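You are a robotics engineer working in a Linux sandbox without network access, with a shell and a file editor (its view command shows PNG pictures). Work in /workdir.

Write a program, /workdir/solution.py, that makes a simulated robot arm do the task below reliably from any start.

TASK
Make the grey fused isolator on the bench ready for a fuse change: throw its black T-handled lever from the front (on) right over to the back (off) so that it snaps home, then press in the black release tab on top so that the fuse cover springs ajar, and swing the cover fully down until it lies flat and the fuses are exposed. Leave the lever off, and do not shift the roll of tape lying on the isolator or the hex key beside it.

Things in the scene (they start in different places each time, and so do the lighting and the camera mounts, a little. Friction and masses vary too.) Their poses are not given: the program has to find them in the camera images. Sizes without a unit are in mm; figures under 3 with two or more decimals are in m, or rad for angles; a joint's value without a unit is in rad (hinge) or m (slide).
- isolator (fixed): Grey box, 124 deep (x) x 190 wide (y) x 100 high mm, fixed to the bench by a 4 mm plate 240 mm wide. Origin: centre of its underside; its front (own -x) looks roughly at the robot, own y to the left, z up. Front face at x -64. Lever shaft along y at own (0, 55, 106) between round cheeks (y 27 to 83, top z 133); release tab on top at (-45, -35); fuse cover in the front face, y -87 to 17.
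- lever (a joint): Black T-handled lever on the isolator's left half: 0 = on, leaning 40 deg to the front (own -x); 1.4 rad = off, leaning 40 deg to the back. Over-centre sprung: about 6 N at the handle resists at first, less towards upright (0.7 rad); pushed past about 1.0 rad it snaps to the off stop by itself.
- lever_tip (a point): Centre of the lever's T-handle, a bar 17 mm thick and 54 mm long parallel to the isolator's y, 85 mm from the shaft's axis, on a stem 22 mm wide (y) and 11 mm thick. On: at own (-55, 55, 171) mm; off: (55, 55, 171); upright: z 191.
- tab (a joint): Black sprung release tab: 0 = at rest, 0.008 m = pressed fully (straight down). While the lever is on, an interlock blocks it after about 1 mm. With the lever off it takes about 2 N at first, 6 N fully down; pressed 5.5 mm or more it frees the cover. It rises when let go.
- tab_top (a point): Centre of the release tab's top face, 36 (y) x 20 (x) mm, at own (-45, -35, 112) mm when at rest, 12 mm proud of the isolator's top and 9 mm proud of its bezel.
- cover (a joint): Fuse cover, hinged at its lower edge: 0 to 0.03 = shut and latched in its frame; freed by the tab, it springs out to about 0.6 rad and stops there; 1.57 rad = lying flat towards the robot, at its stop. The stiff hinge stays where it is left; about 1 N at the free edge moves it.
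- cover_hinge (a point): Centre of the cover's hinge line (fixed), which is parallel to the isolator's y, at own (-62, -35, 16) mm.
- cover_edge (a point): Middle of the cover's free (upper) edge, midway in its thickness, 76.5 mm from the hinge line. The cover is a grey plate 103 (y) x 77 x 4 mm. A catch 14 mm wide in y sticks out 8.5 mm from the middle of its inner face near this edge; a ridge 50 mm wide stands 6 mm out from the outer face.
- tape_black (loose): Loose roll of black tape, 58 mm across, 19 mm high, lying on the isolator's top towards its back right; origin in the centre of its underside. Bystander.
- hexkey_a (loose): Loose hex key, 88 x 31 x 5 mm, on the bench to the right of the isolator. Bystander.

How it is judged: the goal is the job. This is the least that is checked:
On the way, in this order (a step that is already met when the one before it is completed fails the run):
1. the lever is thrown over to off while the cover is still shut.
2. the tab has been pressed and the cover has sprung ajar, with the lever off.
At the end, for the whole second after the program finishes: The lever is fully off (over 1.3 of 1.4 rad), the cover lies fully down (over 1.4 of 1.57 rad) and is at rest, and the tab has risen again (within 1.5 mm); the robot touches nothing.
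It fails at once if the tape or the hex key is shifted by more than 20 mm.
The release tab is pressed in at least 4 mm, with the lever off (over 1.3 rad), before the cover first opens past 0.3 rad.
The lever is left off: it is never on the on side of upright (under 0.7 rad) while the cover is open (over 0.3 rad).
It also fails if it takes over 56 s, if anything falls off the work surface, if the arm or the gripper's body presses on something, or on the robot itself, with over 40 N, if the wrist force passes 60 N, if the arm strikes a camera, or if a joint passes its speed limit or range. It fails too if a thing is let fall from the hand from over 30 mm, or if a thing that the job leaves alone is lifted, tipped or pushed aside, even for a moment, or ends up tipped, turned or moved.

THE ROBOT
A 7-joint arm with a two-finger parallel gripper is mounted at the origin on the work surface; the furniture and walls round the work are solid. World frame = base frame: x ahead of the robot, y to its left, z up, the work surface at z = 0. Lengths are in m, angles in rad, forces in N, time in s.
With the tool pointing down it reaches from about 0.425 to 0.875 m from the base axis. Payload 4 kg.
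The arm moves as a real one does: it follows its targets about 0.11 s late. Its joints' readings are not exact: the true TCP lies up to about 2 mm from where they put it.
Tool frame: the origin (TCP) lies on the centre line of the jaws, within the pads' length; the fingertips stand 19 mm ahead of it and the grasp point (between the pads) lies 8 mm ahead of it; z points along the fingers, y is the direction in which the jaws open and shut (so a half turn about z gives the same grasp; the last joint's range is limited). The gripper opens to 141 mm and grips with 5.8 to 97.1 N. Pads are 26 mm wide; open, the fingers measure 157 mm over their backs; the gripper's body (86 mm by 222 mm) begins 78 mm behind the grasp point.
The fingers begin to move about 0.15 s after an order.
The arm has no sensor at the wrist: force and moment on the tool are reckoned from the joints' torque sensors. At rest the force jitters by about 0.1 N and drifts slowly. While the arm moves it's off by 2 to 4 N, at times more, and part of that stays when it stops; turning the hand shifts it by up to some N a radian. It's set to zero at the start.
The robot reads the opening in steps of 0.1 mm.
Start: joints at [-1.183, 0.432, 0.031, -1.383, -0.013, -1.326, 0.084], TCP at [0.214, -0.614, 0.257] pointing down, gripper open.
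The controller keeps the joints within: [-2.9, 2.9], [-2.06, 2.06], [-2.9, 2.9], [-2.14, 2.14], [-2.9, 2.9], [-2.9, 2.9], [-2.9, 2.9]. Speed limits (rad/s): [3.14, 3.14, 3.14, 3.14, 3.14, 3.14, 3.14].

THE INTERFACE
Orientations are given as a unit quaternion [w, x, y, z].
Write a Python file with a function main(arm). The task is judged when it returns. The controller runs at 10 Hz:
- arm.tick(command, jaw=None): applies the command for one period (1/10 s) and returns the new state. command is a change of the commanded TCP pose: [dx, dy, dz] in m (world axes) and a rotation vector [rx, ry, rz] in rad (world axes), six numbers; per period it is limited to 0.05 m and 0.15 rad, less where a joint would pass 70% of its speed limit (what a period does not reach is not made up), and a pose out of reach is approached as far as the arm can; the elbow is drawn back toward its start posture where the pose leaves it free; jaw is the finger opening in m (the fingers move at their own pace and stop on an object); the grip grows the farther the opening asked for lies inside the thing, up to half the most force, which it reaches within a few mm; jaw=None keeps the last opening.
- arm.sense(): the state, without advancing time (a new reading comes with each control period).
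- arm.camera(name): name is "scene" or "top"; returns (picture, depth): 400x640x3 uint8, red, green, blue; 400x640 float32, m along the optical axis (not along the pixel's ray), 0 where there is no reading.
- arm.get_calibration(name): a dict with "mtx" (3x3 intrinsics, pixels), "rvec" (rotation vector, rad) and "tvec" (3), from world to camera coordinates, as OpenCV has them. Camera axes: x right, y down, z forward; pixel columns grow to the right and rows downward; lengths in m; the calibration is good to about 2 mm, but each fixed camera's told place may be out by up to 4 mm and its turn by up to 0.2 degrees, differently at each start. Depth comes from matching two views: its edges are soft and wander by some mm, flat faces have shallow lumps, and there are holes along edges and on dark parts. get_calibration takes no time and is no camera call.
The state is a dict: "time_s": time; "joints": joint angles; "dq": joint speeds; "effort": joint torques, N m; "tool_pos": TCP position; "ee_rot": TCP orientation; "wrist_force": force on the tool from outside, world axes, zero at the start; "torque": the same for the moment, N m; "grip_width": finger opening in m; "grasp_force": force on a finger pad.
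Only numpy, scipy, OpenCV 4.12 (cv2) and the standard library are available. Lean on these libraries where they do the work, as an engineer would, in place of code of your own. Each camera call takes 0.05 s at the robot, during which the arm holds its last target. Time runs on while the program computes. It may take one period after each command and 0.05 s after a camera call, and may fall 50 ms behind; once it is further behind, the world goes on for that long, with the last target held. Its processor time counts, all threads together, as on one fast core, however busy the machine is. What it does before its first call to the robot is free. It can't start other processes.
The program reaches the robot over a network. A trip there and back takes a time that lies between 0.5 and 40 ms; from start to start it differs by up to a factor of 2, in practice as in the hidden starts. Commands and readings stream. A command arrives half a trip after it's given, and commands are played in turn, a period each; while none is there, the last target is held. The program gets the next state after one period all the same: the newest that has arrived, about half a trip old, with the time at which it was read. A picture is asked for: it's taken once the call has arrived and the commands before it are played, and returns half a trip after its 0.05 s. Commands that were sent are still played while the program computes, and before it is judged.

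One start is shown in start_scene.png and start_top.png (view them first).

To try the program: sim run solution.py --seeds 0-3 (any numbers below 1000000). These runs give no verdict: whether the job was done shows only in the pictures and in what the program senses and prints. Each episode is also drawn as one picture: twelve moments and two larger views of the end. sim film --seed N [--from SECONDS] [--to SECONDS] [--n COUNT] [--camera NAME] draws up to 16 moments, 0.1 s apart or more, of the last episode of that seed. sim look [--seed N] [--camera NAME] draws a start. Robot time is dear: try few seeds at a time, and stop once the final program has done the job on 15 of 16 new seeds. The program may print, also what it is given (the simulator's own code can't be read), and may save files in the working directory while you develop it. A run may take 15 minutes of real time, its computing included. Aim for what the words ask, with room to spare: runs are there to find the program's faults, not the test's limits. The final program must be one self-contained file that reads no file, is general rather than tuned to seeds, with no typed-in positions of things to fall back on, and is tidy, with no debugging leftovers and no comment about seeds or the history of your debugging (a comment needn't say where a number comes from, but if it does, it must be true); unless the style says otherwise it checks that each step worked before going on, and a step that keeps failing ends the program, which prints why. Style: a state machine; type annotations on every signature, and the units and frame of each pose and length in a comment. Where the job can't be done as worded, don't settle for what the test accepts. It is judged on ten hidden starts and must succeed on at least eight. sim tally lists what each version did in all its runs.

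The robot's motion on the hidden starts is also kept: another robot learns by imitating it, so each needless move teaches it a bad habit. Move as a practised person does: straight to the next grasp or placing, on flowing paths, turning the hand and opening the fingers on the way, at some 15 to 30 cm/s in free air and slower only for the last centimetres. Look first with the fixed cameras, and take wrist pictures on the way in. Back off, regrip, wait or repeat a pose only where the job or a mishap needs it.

View /workdir/start_scene.png

View /workdir/start_top.png

```bash
cd /workdir; ls -la; sim --help; sim run --help; sim look --help; sim film --help; python3 -V; nproc
```

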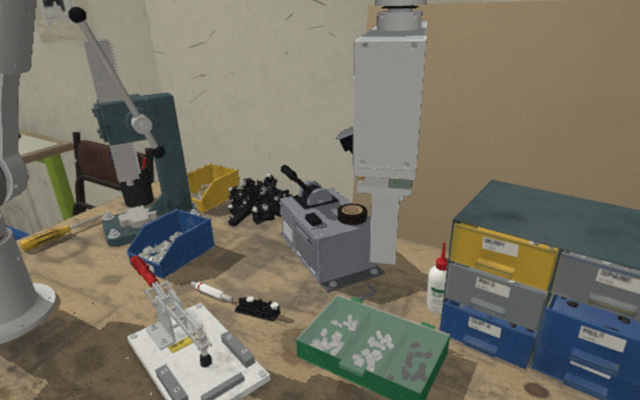

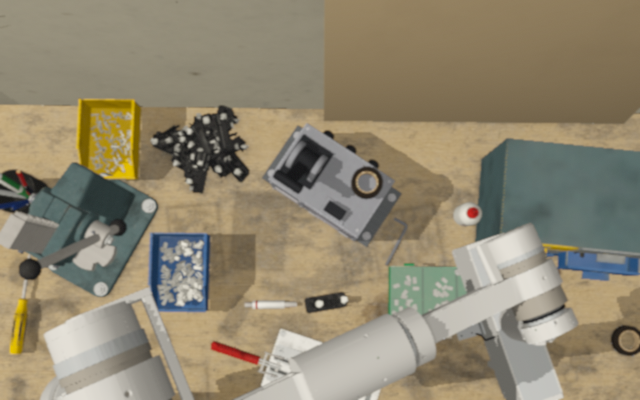

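```text
total 712
drwxr-xr-x  3 agent agent   4096 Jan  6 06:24 .
drwxr-xr-x 23 root  root    4096 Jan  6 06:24 ..
drwxr-xr-x  2 agent agent   4096 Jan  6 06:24 pics
-rw-r--r--  1 agent agent 414743 Jan  1  1970 start_scene.png
-rw-r--r--  1 agent agent 297198 Jan  1  1970 start_top.png
usage: sim [-h] {run,look,film,tally} ...

positional arguments:
  {run,look,film,tally}

options:
  -h, --help            show this help message and exit
usage: sim run [-h] [--seeds SEEDS] [--film] program

positional arguments:
  program

options:
  -h, --help     show this help message and exit
  --seeds SEEDS
  --film
usage: sim look [-h] [--seed SEED] [--camera CAMERA]

options:
  -h, --help       show this help message and exit
  --seed SEED
  --camera CAMERA
usage: sim film [-h] [--seed SEED] [--from START] [--to STOP] [--n N]
                [--camera CAMERA]

options:
  -h, --help       show this help message and exit
  --seed SEED
  --from START
  --to STOP
  --n N
  --camera CAMERA
Python 3.13.15
4
```

```bash
cd /workdir; for s in 0 1 2 3 4 5; do sim look --seed $s; done; ls pics; sim tally; python3 -c "import matplotlib; print(1)"; pip list 2>/dev/null
```

```text
picture: /workdir/pics/look_1.png
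picture: /workdir/pics/look_2.png
picture: /workdir/pics/look_3.png
picture: /workdir/pics/look_4.png
picture: /workdir/pics/look_5.png
picture: /workdir/pics/look_6.png
look_1.png
look_2.png
look_3.png
look_4.png
look_5.png
look_6.png
no runs yet
Traceback (most recent call last):
  File "<string>", line 1, in <module>
    import matplotlib; print(1)
    ^^^^^^^^^^^^^^^^^
ModuleNotFoundError: No module named 'matplotlib'
```

```bash
cd /workdir; python3 -c "
import cv2,numpy as np
ims=[cv2.imread(f'pics/look_{i}.png') for i in range(1,7)]
print(ims[0].shape)
cv2.imwrite('m.png',np.vstack([np.hstack(ims[i:i+2]) for i in (0,2,4)]))"
```

View /workdir/m.png

```text
(400, 640, 3)
```

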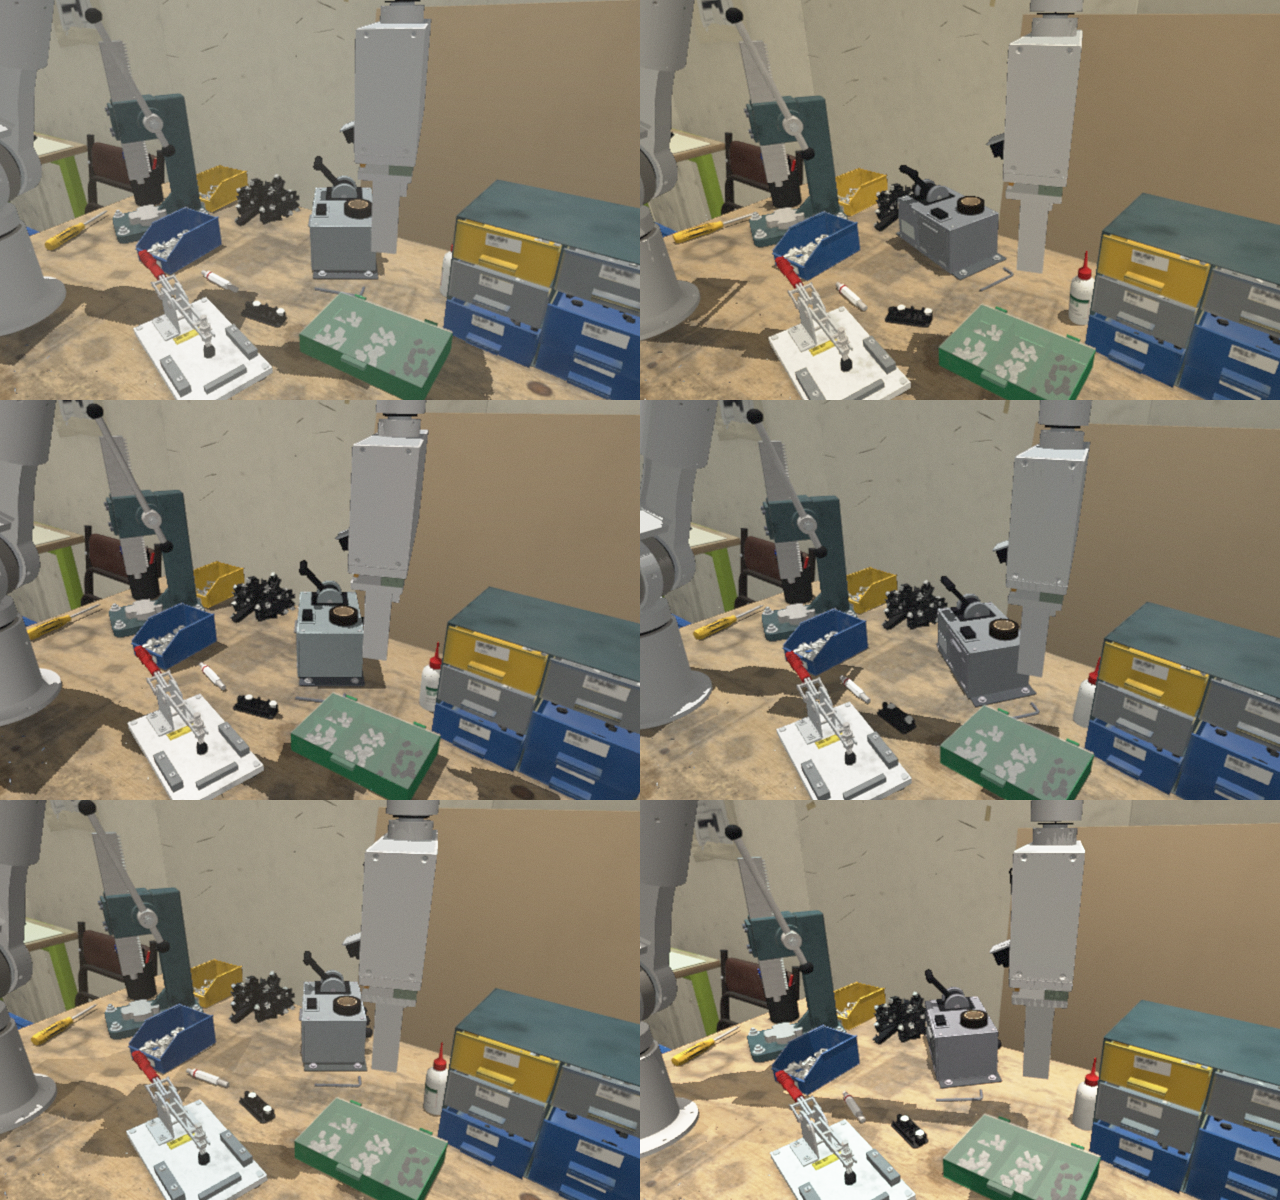

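```bash
cd /workdir; mkdir -p data; cat > cap.py <<'E'
import numpy as np, pickle, time, os
def main(arm):
    d={'state':arm.sense()}
    for n in ('scene','top'):
        d[n]=[arm.camera(n) for _ in range(2)]
        d[n+'_cal']=arm.get_calibration(n)
    print(d['state'], d['scene_cal'], d['top_cal'])
    k=len(os.listdir('/workdir/data'))
    pickle.dump(d,open(f'/workdir/data/cap_{time.time_ns()}.pkl','wb'))
E
sim run cap.py --seeds 0-5; ls data
```

```text
seed 0: ran (1.58 s)
  peaks (forces smoothed over 0.04 s; joint_speed as a share of its limit): {'wrist_N': 0.01, 'joint_speed': 0.0}
  printed:
    {'time_s': 0.0, 'joints': array([-1.18510006,  0.43739813,  0.03424141, -1.38343395, -0.01322287,
           -1.32338699,  0.08570863]), 'dq': array([-0.00389305, -0.00160297, -0.00306827,  0.00026828,  0.00134266,
            0.00612514,  0.00052169]), 'effort': array([-2.59512172e-01, -3.38697457e+01, -1.88263410e+00,  1.87899510e+01,
           -1.62305577e+00, -1.53710128e-01,  1.33393587e-02]), 'tool_pos': array([ 0.2147222 , -0.61470584,  0.2540841 ]), 'ee_rot': array([-1.33061761e-03,  8.14887994e-01, -5.79616627e-01, -5.94194477e-04]), 'wrist_force': array([0., 0., 0.]), 'torque': array([-0.00249398, -0.0016132 , -0.00375133]), 'grasp_force': 0.0, 'grip_width': 0.140538} {'mtx': array([[435.21611946,   0.        , 320.11288425],
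           [  0.        , 435.21611946, 208.19698273],
           [  0.        ,   0.        ,   1.        ]]), 'rvec': array([ 1.80283556, -0.99664663,  0.59821408]), 'tvec': array([-0.54238293,  0.17676685,  0.77265478])} {'mtx': array([[763.92119955,   0.        , 324.15643083],
           [  0.        , 763.92119955, 201.57785717],
           [  0.        ,   0.        ,   1.        ]]), 'rvec': array([ 2.15546509, -2.14641041,  0.15037657]), 'tvec': array([-0.35794442,  0.44193911,  1.37518528])}
seed 1: ran (1.59 s)
  peaks (forces smoothed over 0.04 s; joint_speed as a share of its limit): {'wrist_N': 0.01, 'joint_speed': 0.0}
  printed:
    {'time_s': 0.0, 'joints': array([-1.18509032,  0.43740706,  0.03422784, -1.38344364, -0.01322012,
           -1.32336124,  0.08568939]), 'dq': array([-0.00333413, -0.00018352,  0.0042239 ,  0.0035748 ,  0.00182244,
            0.00322392,  0.00161671]), 'effort': array([-2.57564485e-01, -3.38552531e+01, -1.87566696e+00,  1.88072028e+01,
           -1.61014590e+00, -1.48143938e-01,  1.31124428e-02]), 'tool_pos': array([ 0.21472309, -0.61470926,  0.25407458]), 'ee_rot': array([-1.32767825e-03,  8.14892664e-01, -5.79610070e-01, -5.91884474e-04]), 'wrist_force': array([0., 0., 0.]), 'torque': array([ 0.00370185, -0.00846967,  0.00250584]), 'grasp_force': 0.0, 'grip_width': 0.140538} {'mtx': array([[435.21611946,   0.        , 320.11288425],
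           [  0.        , 435.21611946, 208.19698273],
           [  0.        ,   0.        ,   1.        ]]), 'rvec': array([ 1.81619846, -0.97730293,  0.61855218]), 'tvec': array([-0.54368033,  0.17751718,  0.75150807])} {'mtx': array([[763.92119955,   0.        , 324.15643083],
           [  0.        , 763.92119955, 201.57785717],
           [  0.        ,   0.        ,   1.        ]]), 'rvec': array([ 2.14581993, -2.18687232,  0.12995266]), 'tvec': array([-0.36852214,  0.41804762,  1.38026169])}
seed 2: ran (1.63 s)
  peaks (forces smoothed over 0.04 s; joint_speed as a share of its limit): {'wrist_N': 0.01, 'joint_speed': 0.0}
  printed:
    {'time_s': 0.0, 'joints': array([-1.18507722,  0.43740739,  0.0342341 , -1.38343486, -0.01323071,
           -1.32335343,  0.08569588]), 'dq': array([ 0.00231171,  0.00134146,  0.0023877 , -0.00251818,  0.00135061,
            0.00127368,  0.00043523]), 'effort': array([-2.59773625e-01, -3.38685557e+01, -1.89732736e+00,  1.87897929e+01,
           -1.61908535e+00, -1.52726533e-01, -2.33672725e-03]), 'tool_pos': array([ 0.21473425, -0.61471328,  0.25407838]), 'ee_rot': array([-1.32023164e-03,  8.14896955e-01, -5.79604059e-01, -5.86795014e-04]), 'wrist_force': array([0., 0., 0.]), 'torque': array([ 0.0009323 ,  0.00486387, -0.00264904]), 'grasp_force': 0.0, 'grip_width': 0.140538} {'mtx': array([[435.21611946,   0.        , 320.11288425],
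           [  0.        , 435.21611946, 208.19698273],
           [  0.        ,   0.        ,   1.        ]]), 'rvec': array([ 1.82964819, -0.97824525,  0.62065888]), 'tvec': array([-0.55232841,  0.15915769,  0.77909021])} {'mtx': array([[763.92119955,   0.        , 324.15643083],
           [  0.        , 763.92119955, 201.57785717],
           [  0.        ,   0.        ,   1.        ]]), 'rvec': array([ 2.11892779, -2.1819884 ,  0.13843288]), 'tvec': array([-0.35583464,  0.43753177,  1.40402598])}
seed 3: ran (1.62 s)
  peaks (forces smoothed over 0.04 s; joint_speed as a share of its limit): {'wrist_N': 0.01, 'joint_speed': 0.0}
  printed:
    {'time_s': 0.0, 'joints': array([-1.18508666,  0.43740564,  0.03422437, -1.38343597, -0.01320702,
           -1.32336637,  0.08569895]), 'dq': array([ 3.16602022e-04,  2.09580769e-03, -6.57114906e-04, -1.62826963e-03,
           -5.01144930e-04, -2.00289865e-03, -6.32095225e-05]), 'effort': array([-2.45059814e-01, -3.38623668e+01, -1.88976091e+00,  1.87765574e+01,
           -1.61946214e+00, -1.44314639e-01,  1.61371196e-02]), 'tool_pos': array([ 0.21472789, -0.61470857,  0.25407829]), 'ee_rot': array([-1.33149004e-03,  8.14889080e-01, -5.79615104e-01, -5.87373306e-04]), 'wrist_force': array([0., 0., 0.]), 'torque': array([-0.00246375, -0.00342505, -0.0052375 ]), 'grasp_force': 0.0, 'grip_width': 0.140538} {'mtx': array([[435.21611946,   0.        , 320.11288425],
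           [  0.        , 435.21611946, 208.19698273],
           [  0.        ,   0.        ,   1.        ]]), 'rvec': array([ 1.84175604, -0.92919804,  0.62356059]), 'tvec': array([-0.53598257,  0.16006451,  0.77880353])} {'mtx': array([[763.92119955,   0.        , 324.15643083],
           [  0.        , 763.92119955, 201.57785717],
           [  0.        ,   0.        ,   1.        ]]), 'rvec': array([ 2.1433129 , -2.17098428,  0.1251119 ]), 'tvec': array([-0.3615672 ,  0.42890133,  1.40327398])}
seed 4: ran (1.64 s)
  peaks (forces smoothed over 0.04 s; joint_speed as a share of its limit): {'wrist_N': 0.01, 'joint_speed': 0.0}
  printed:
    {'time_s': 0.0, 'joints': array([-1.18508803,  0.43740747,  0.03423135, -1.38342816, -0.01321809,
           -1.32336703,  0.08567782]), 'dq': array([-1.17599347e-03, -1.71733210e-03, -1.65754744e-03,  1.16969992e-03,
            9.64761692e-04, -4.42941453e-04, -7.31195077e-05]), 'effort': array([-2.54572688e-01, -3.38802846e+01, -1.89505699e+00,  1.87924507e+01,
           -1.62605502e+00, -1.33647262e-01, -5.84756846e-03]), 'tool_pos': array([ 0.21472907, -0.61471263,  0.25408071]), 'ee_rot': array([-1.32678450e-03,  8.14897402e-01, -5.79603415e-01, -5.86994091e-04]), 'wrist_force': array([0., 0., 0.]), 'torque': array([ 0.00972822, -0.00698721,  0.01044699]), 'grasp_force': 0.0, 'grip_width': 0.140538} {'mtx': array([[435.21611946,   0.        , 320.11288425],
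           [  0.        , 435.21611946, 208.19698273],
           [  0.        ,   0.        ,   1.        ]]), 'rvec': array([ 1.84692244, -0.99888564,  0.61857719]), 'tvec': array([-0.54883492,  0.16661248,  0.76099928])} {'mtx': array([[763.92119955,   0.        , 324.15643083],
           [  0.        , 763.92119955, 201.57785717],
           [  0.        ,   0.        ,   1.        ]]), 'rvec': array([ 2.11846489, -2.18535939,  0.15796635]), 'tvec': array([-0.36524417,  0.4606053 ,  1.36563536])}
seed 5: ran (1.62 s)
  peaks (forces smoothed over 0.04 s; joint_speed as a share of its limit): {'wrist_N': 0.01, 'joint_speed': 0.0}
  printed:
    {'time_s': 0.0, 'joints': array([-1.18508593,  0.43739714,  0.03422882, -1.38345081, -0.01321624,
           -1.32337926,  0.08567487]), 'dq': array([-0.00194561, -0.00340809,  0.00125944,  0.00020869,  0.00118361,
           -0.00449791, -0.00228915]), 'effort': array([-2.48527842e-01, -3.38838047e+01, -1.88177425e+00,  1.87698866e+01,
           -1.62867025e+00, -1.56325758e-01,  1.92535876e-02]), 'tool_pos': array([ 0.21472369, -0.61469889,  0.25407772]), 'ee_rot': array([-1.33322143e-03,  8.14898152e-01, -5.79602336e-01, -5.97478116e-04]), 'wrist_force': array([0., 0., 0.]), 'torque': array([-0.00082215,  0.00220063,  0.00352763]), 'grasp_force': 0.0, 'grip_width': 0.140538} {'mtx': array([[435.21611946,   0.        , 320.11288425],
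           [  0.        , 435.21611946, 208.19698273],
           [  0.        ,   0.        ,   1.        ]]), 'rvec': array([ 1.77789712, -0.98505142,  0.63322286]), 'tvec': array([-0.53820385,  0.20530254,  0.74033388])} {'mtx': array([[763.92119955,   0.        , 324.15643083],
           [  0.        , 763.92119955, 201.57785717],
           [  0.        ,   0.        ,   1.        ]]), 'rvec': array([ 2.12765899, -2.16696185,  0.15865159]), 'tvec': array([-0.36380942,  0.44146707,  1.39804532])}
6 run
cap_1799216699354830965.pkl
cap_1799216699375993924.pkl
cap_1799216699418489391.pkl
cap_1799216699539713984.pkl
cap_1799216704177429528.pkl
cap_1799216704324916879.pkl
```

```bash
cd /workdir; cat > v.py <<'E'
import pickle,glob,cv2,numpy as np
def cloud(depth,cal):
    K=cal['mtx'];R=cv2.Rodrigues(np.array(cal['rvec']))[0];t=np.array(cal['tvec'])
    v,u=np.mgrid[:400,:640]
    P=np.stack([(u-K[0,2])/K[0,0]*depth,(v-K[1,2])/K[1,1]*depth,depth],-1)
    return (P-t)@R
if __name__=='__main__':
  rows=[]
  for f in sorted(glob.glob('data/cap*')):
    d=pickle.load(open(f,'rb'))
    row=[]
    for n,sl in (('top',np.s_[90:290,230:430]),('scene',np.s_[130:330,230:430])):
        im,dep=d[n][0]; P=cloud(dep,d[n+'_cal'])
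        c=d[n+'_cal'];print(n,-cv2.Rodrigues(c['rvec'])[0].T@c['tvec'], np.std((d[n][0][1]-d[n][1][1])[sl][(dep[sl]>0)&(d[n][1][1][sl]>0)]))
        h=cv2.applyColorMap(np.clip((P[...,2]+.01)/.2*255,0,255).astype(np.uint8),cv2.COLORMAP_TURBO);h[dep==0]=0
        row+=[cv2.resize(x[sl],None,fx=2,fy=2,interpolation=cv2.INTER_NEAREST) for x in (im[...,::-1],h)]
    rows.append(np.hstack(row))
  cv2.imwrite('m.png',np.vstack(rows[:3]));cv2.imwrite('m2.png',np.vstack(rows[3:]))
E
python3 v.py
```

View /workdir/m.png

View /workdir/m2.png

```text
top [ 0.25043291 -0.35382186  1.42360892] 0.005973104
scene [-0.21914485 -0.80740962  0.47168465] 0.004450473
top [ 0.25268269 -0.36526743  1.42071316] 0.0053811963
scene [-0.20383898 -0.78960898  0.47626921] 0.0042151785
top [ 0.23720133 -0.37183553  1.44734763] 0.0056983265
scene [-0.22316891 -0.80932105  0.48225975] 0.0041253096
top [ 0.25268436 -0.37238616  1.44268646] 0.0058734827
scene [-0.2142667  -0.7980966   0.48637897] 0.0040316856
top [ 0.25446262 -0.36677033  1.41818503] 0.00552006
scene [-0.20756483 -0.78668075  0.49613468] 0.0039447816
top [ 0.22825342 -0.36622343  1.4476056 ] 0.0058662347
scene [-0.21319649 -0.78101411  0.4737837 ] 0.004207419
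```

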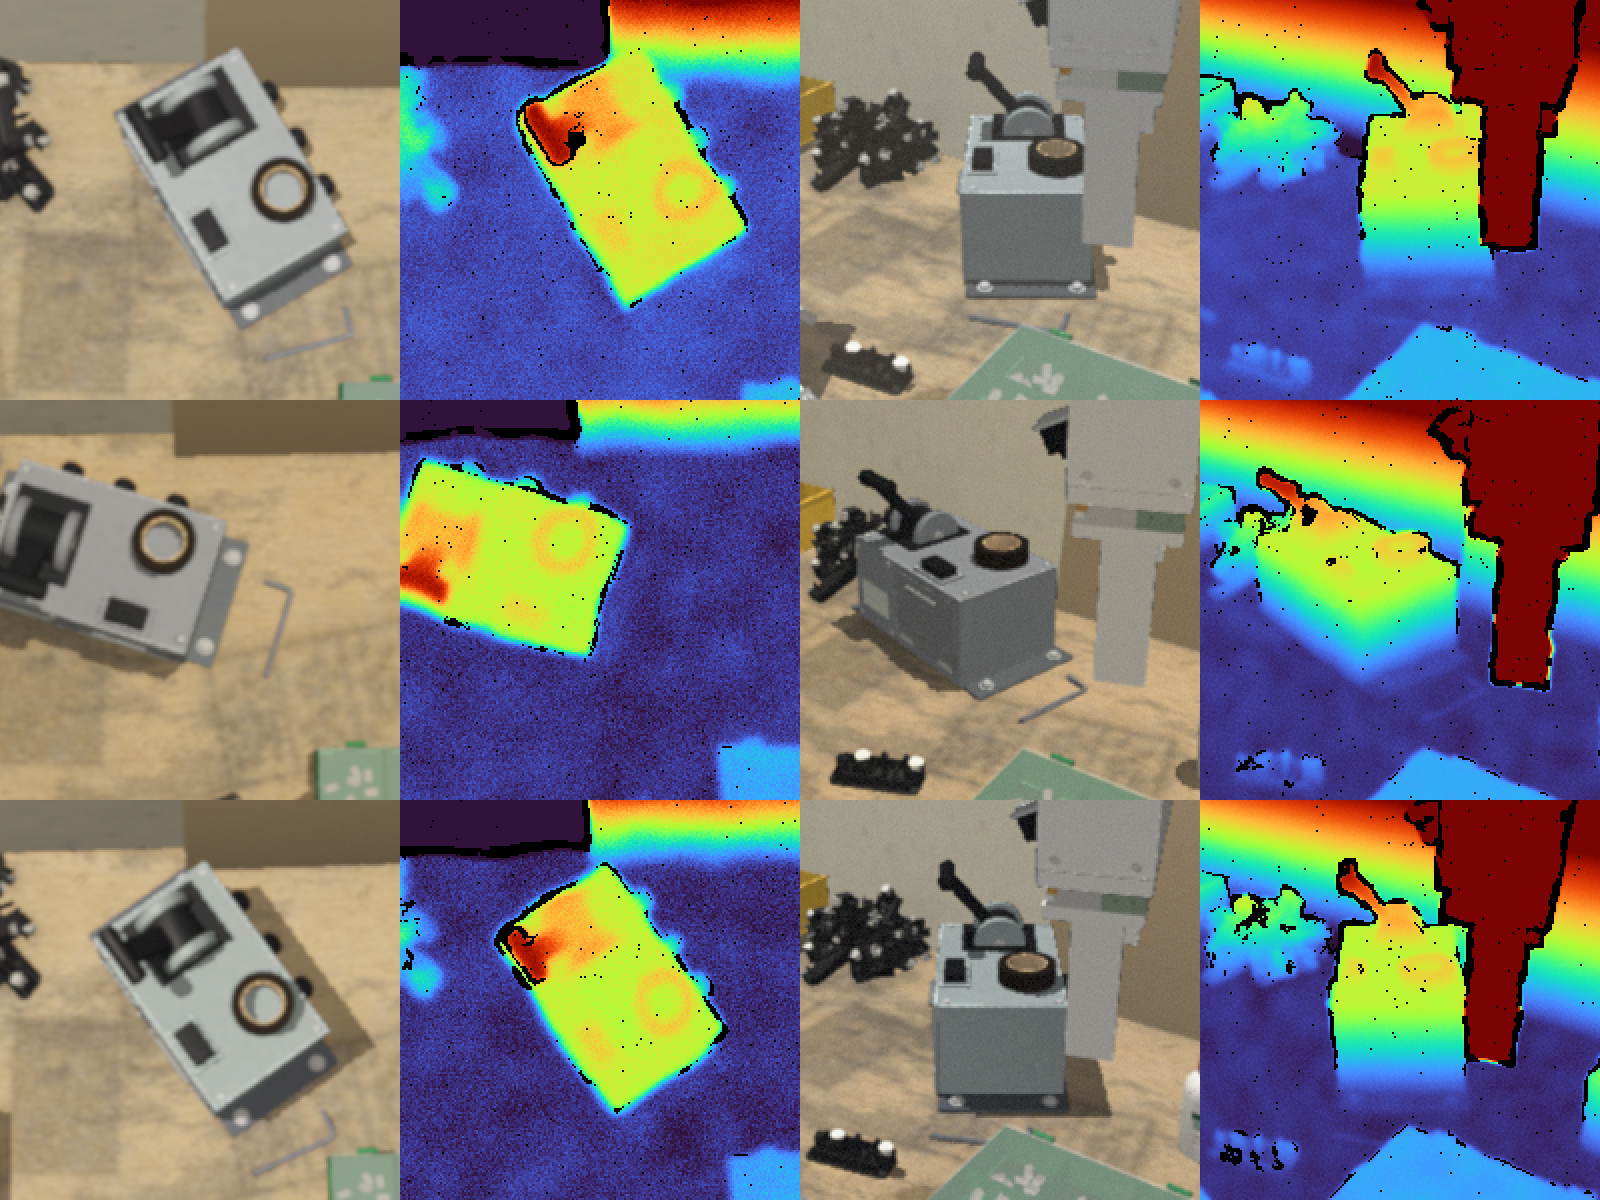

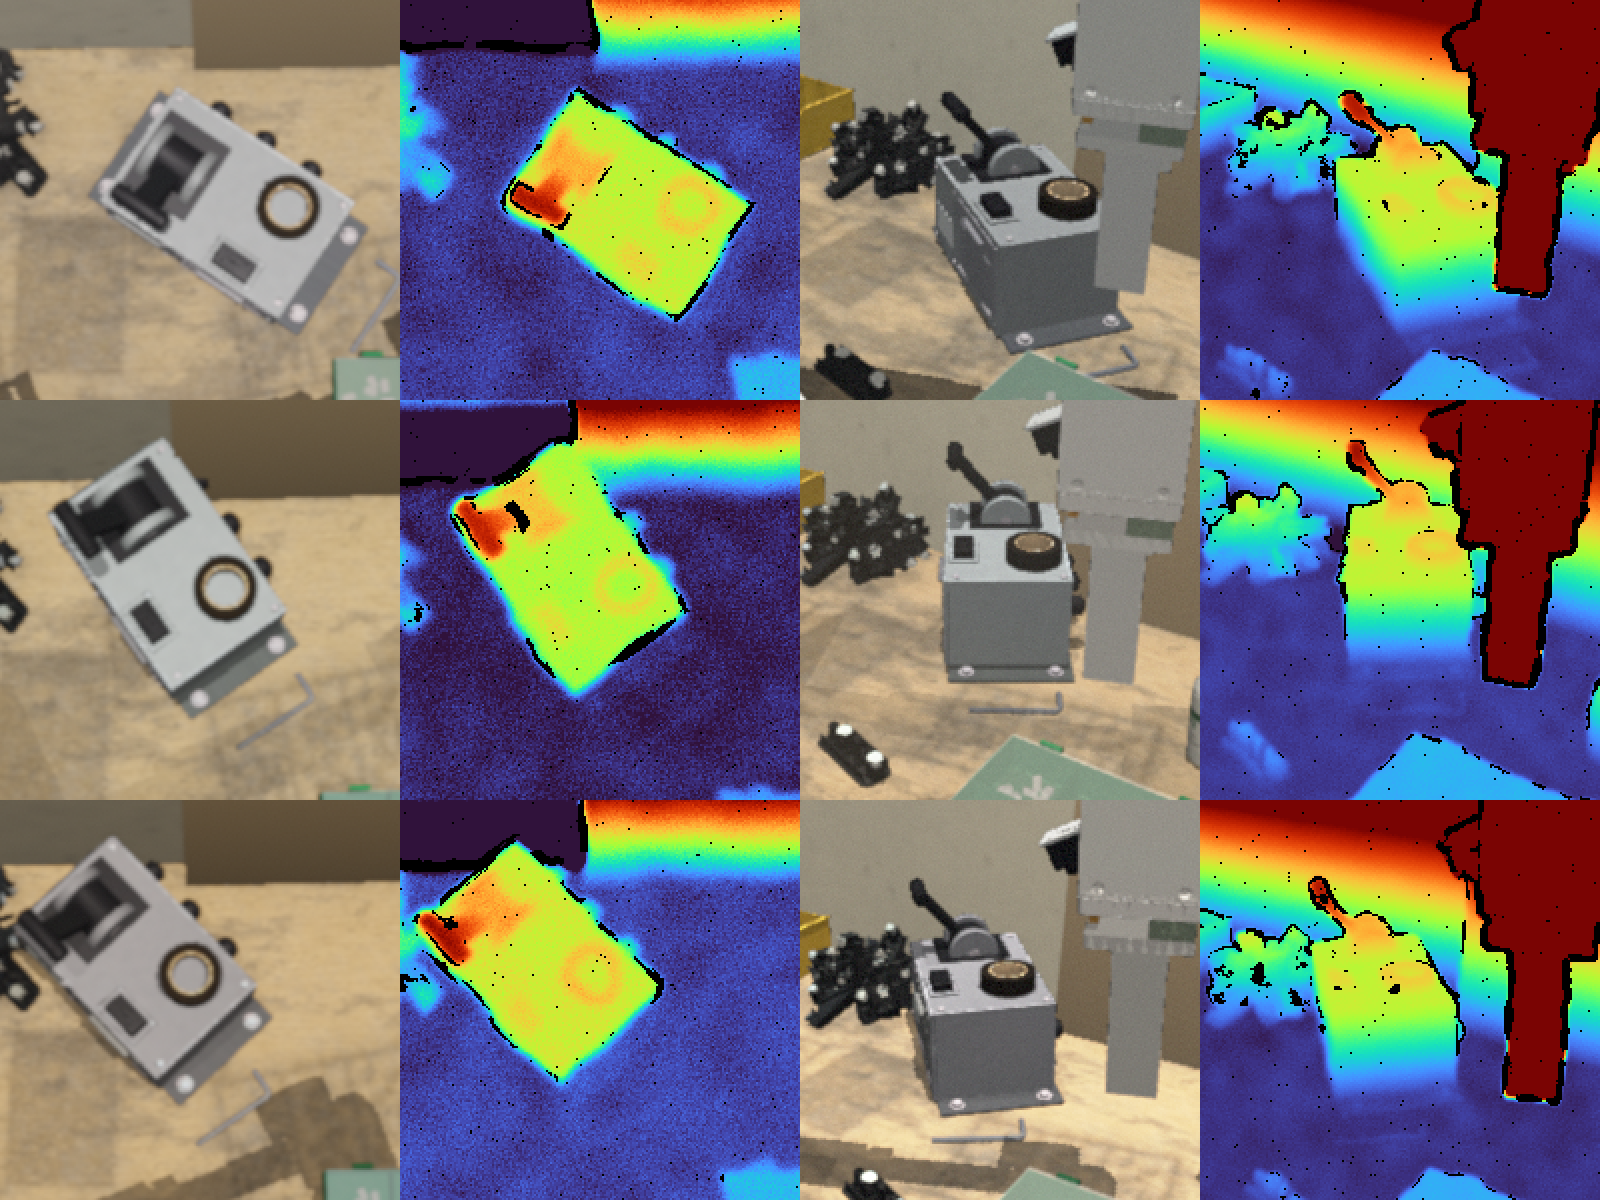

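```bash
cd /workdir; cat > v2.py <<'E'
from v import *
from scipy.spatial.transform import Rotation as Rot
ds=[pickle.load(open(f,'rb')) for f in sorted(glob.glob('data/cap*'))]
d=ds[0]
def plot(P,C,ax,lim,s):
    W=int((lim[1]-lim[0])*s);H=int((lim[3]-lim[2])*s)
    im=np.full((H,W,3),255,np.uint8)
    for g in np.arange(-1.5,1.5,.05):
        x=int((g-lim[0])*s);y=int((lim[3]-g)*s)
        cv2.line(im,(x,0),(x,H),(220,220,220));cv2.line(im,(0,y),(W,y),(220,220,220))
        cv2.putText(im,f'{g:.2f}',(x,10),0,.3,(0,0,0));cv2.putText(im,f'{g:.2f}',(0,y),0,.3,(0,0,0))
    u=((P[:,ax[0]]-lim[0])*s).astype(int);v=((lim[3]-P[:,ax[1]])*s).astype(int)
    k=(u>=0)&(u<W-1)&(v>=0)&(v<H-1)
    for a in (0,1):
      for b in (0,1): im[v[k]+a,u[k]+b]=C[k]
    return im
Ps=[];Cs=[]
for n in('top','scene'):
    im,dep=d[n][0];P=cloud(dep,d[n+'_cal']);Ps.append(P[dep>0]);Cs.append(im[dep>0][:,::-1])
P=np.vstack(Ps);C=np.vstack(Cs);o=np.argsort(P[:,2]);P=P[o];C=C[o]
H=cv2.applyColorMap(np.clip(P[:,2]/.6*255,0,255).astype(np.uint8)[:,None],cv2.COLORMAP_TURBO)[:,0]
cv2.imwrite('m.png',np.hstack([plot(P,c,(0,1),(0,.9,-1,.25),900) for c in(C,H)]))
q=d['state']['ee_rot'];R=Rot.from_quat(q,scalar_first=True).as_matrix();print(R)
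T=(P-d['state']['tool_pos'])@R
k=(np.abs(T[:,0])<.15)&(np.abs(T[:,1])<.2)&(T[:,2]<.04)
T=T[k]*[1,1,-1];C=C[k]//2
cv2.imwrite('m2.png',np.hstack([plot(T,C,(0,2),(-.2,.2,-.05,.55),1600),plot(T,C,(1,2),(-.2,.2,-.05,.55),1600)]))
E
python3 v2.py; sim look --seed 0 --camera wrist; sim look --seed 0 --camera foo
```

View /workdir/m.png

View /workdir/m2.png

```text
[[ 3.28088426e-01 -9.44646841e-01  5.74092290e-04]
 [-9.44643679e-01 -3.28085591e-01  2.85741862e-03]
 [-2.51090007e-03 -1.47979863e-03 -9.99995753e-01]]
refused: cameras: scene, top
refused: cameras: scene, top
```

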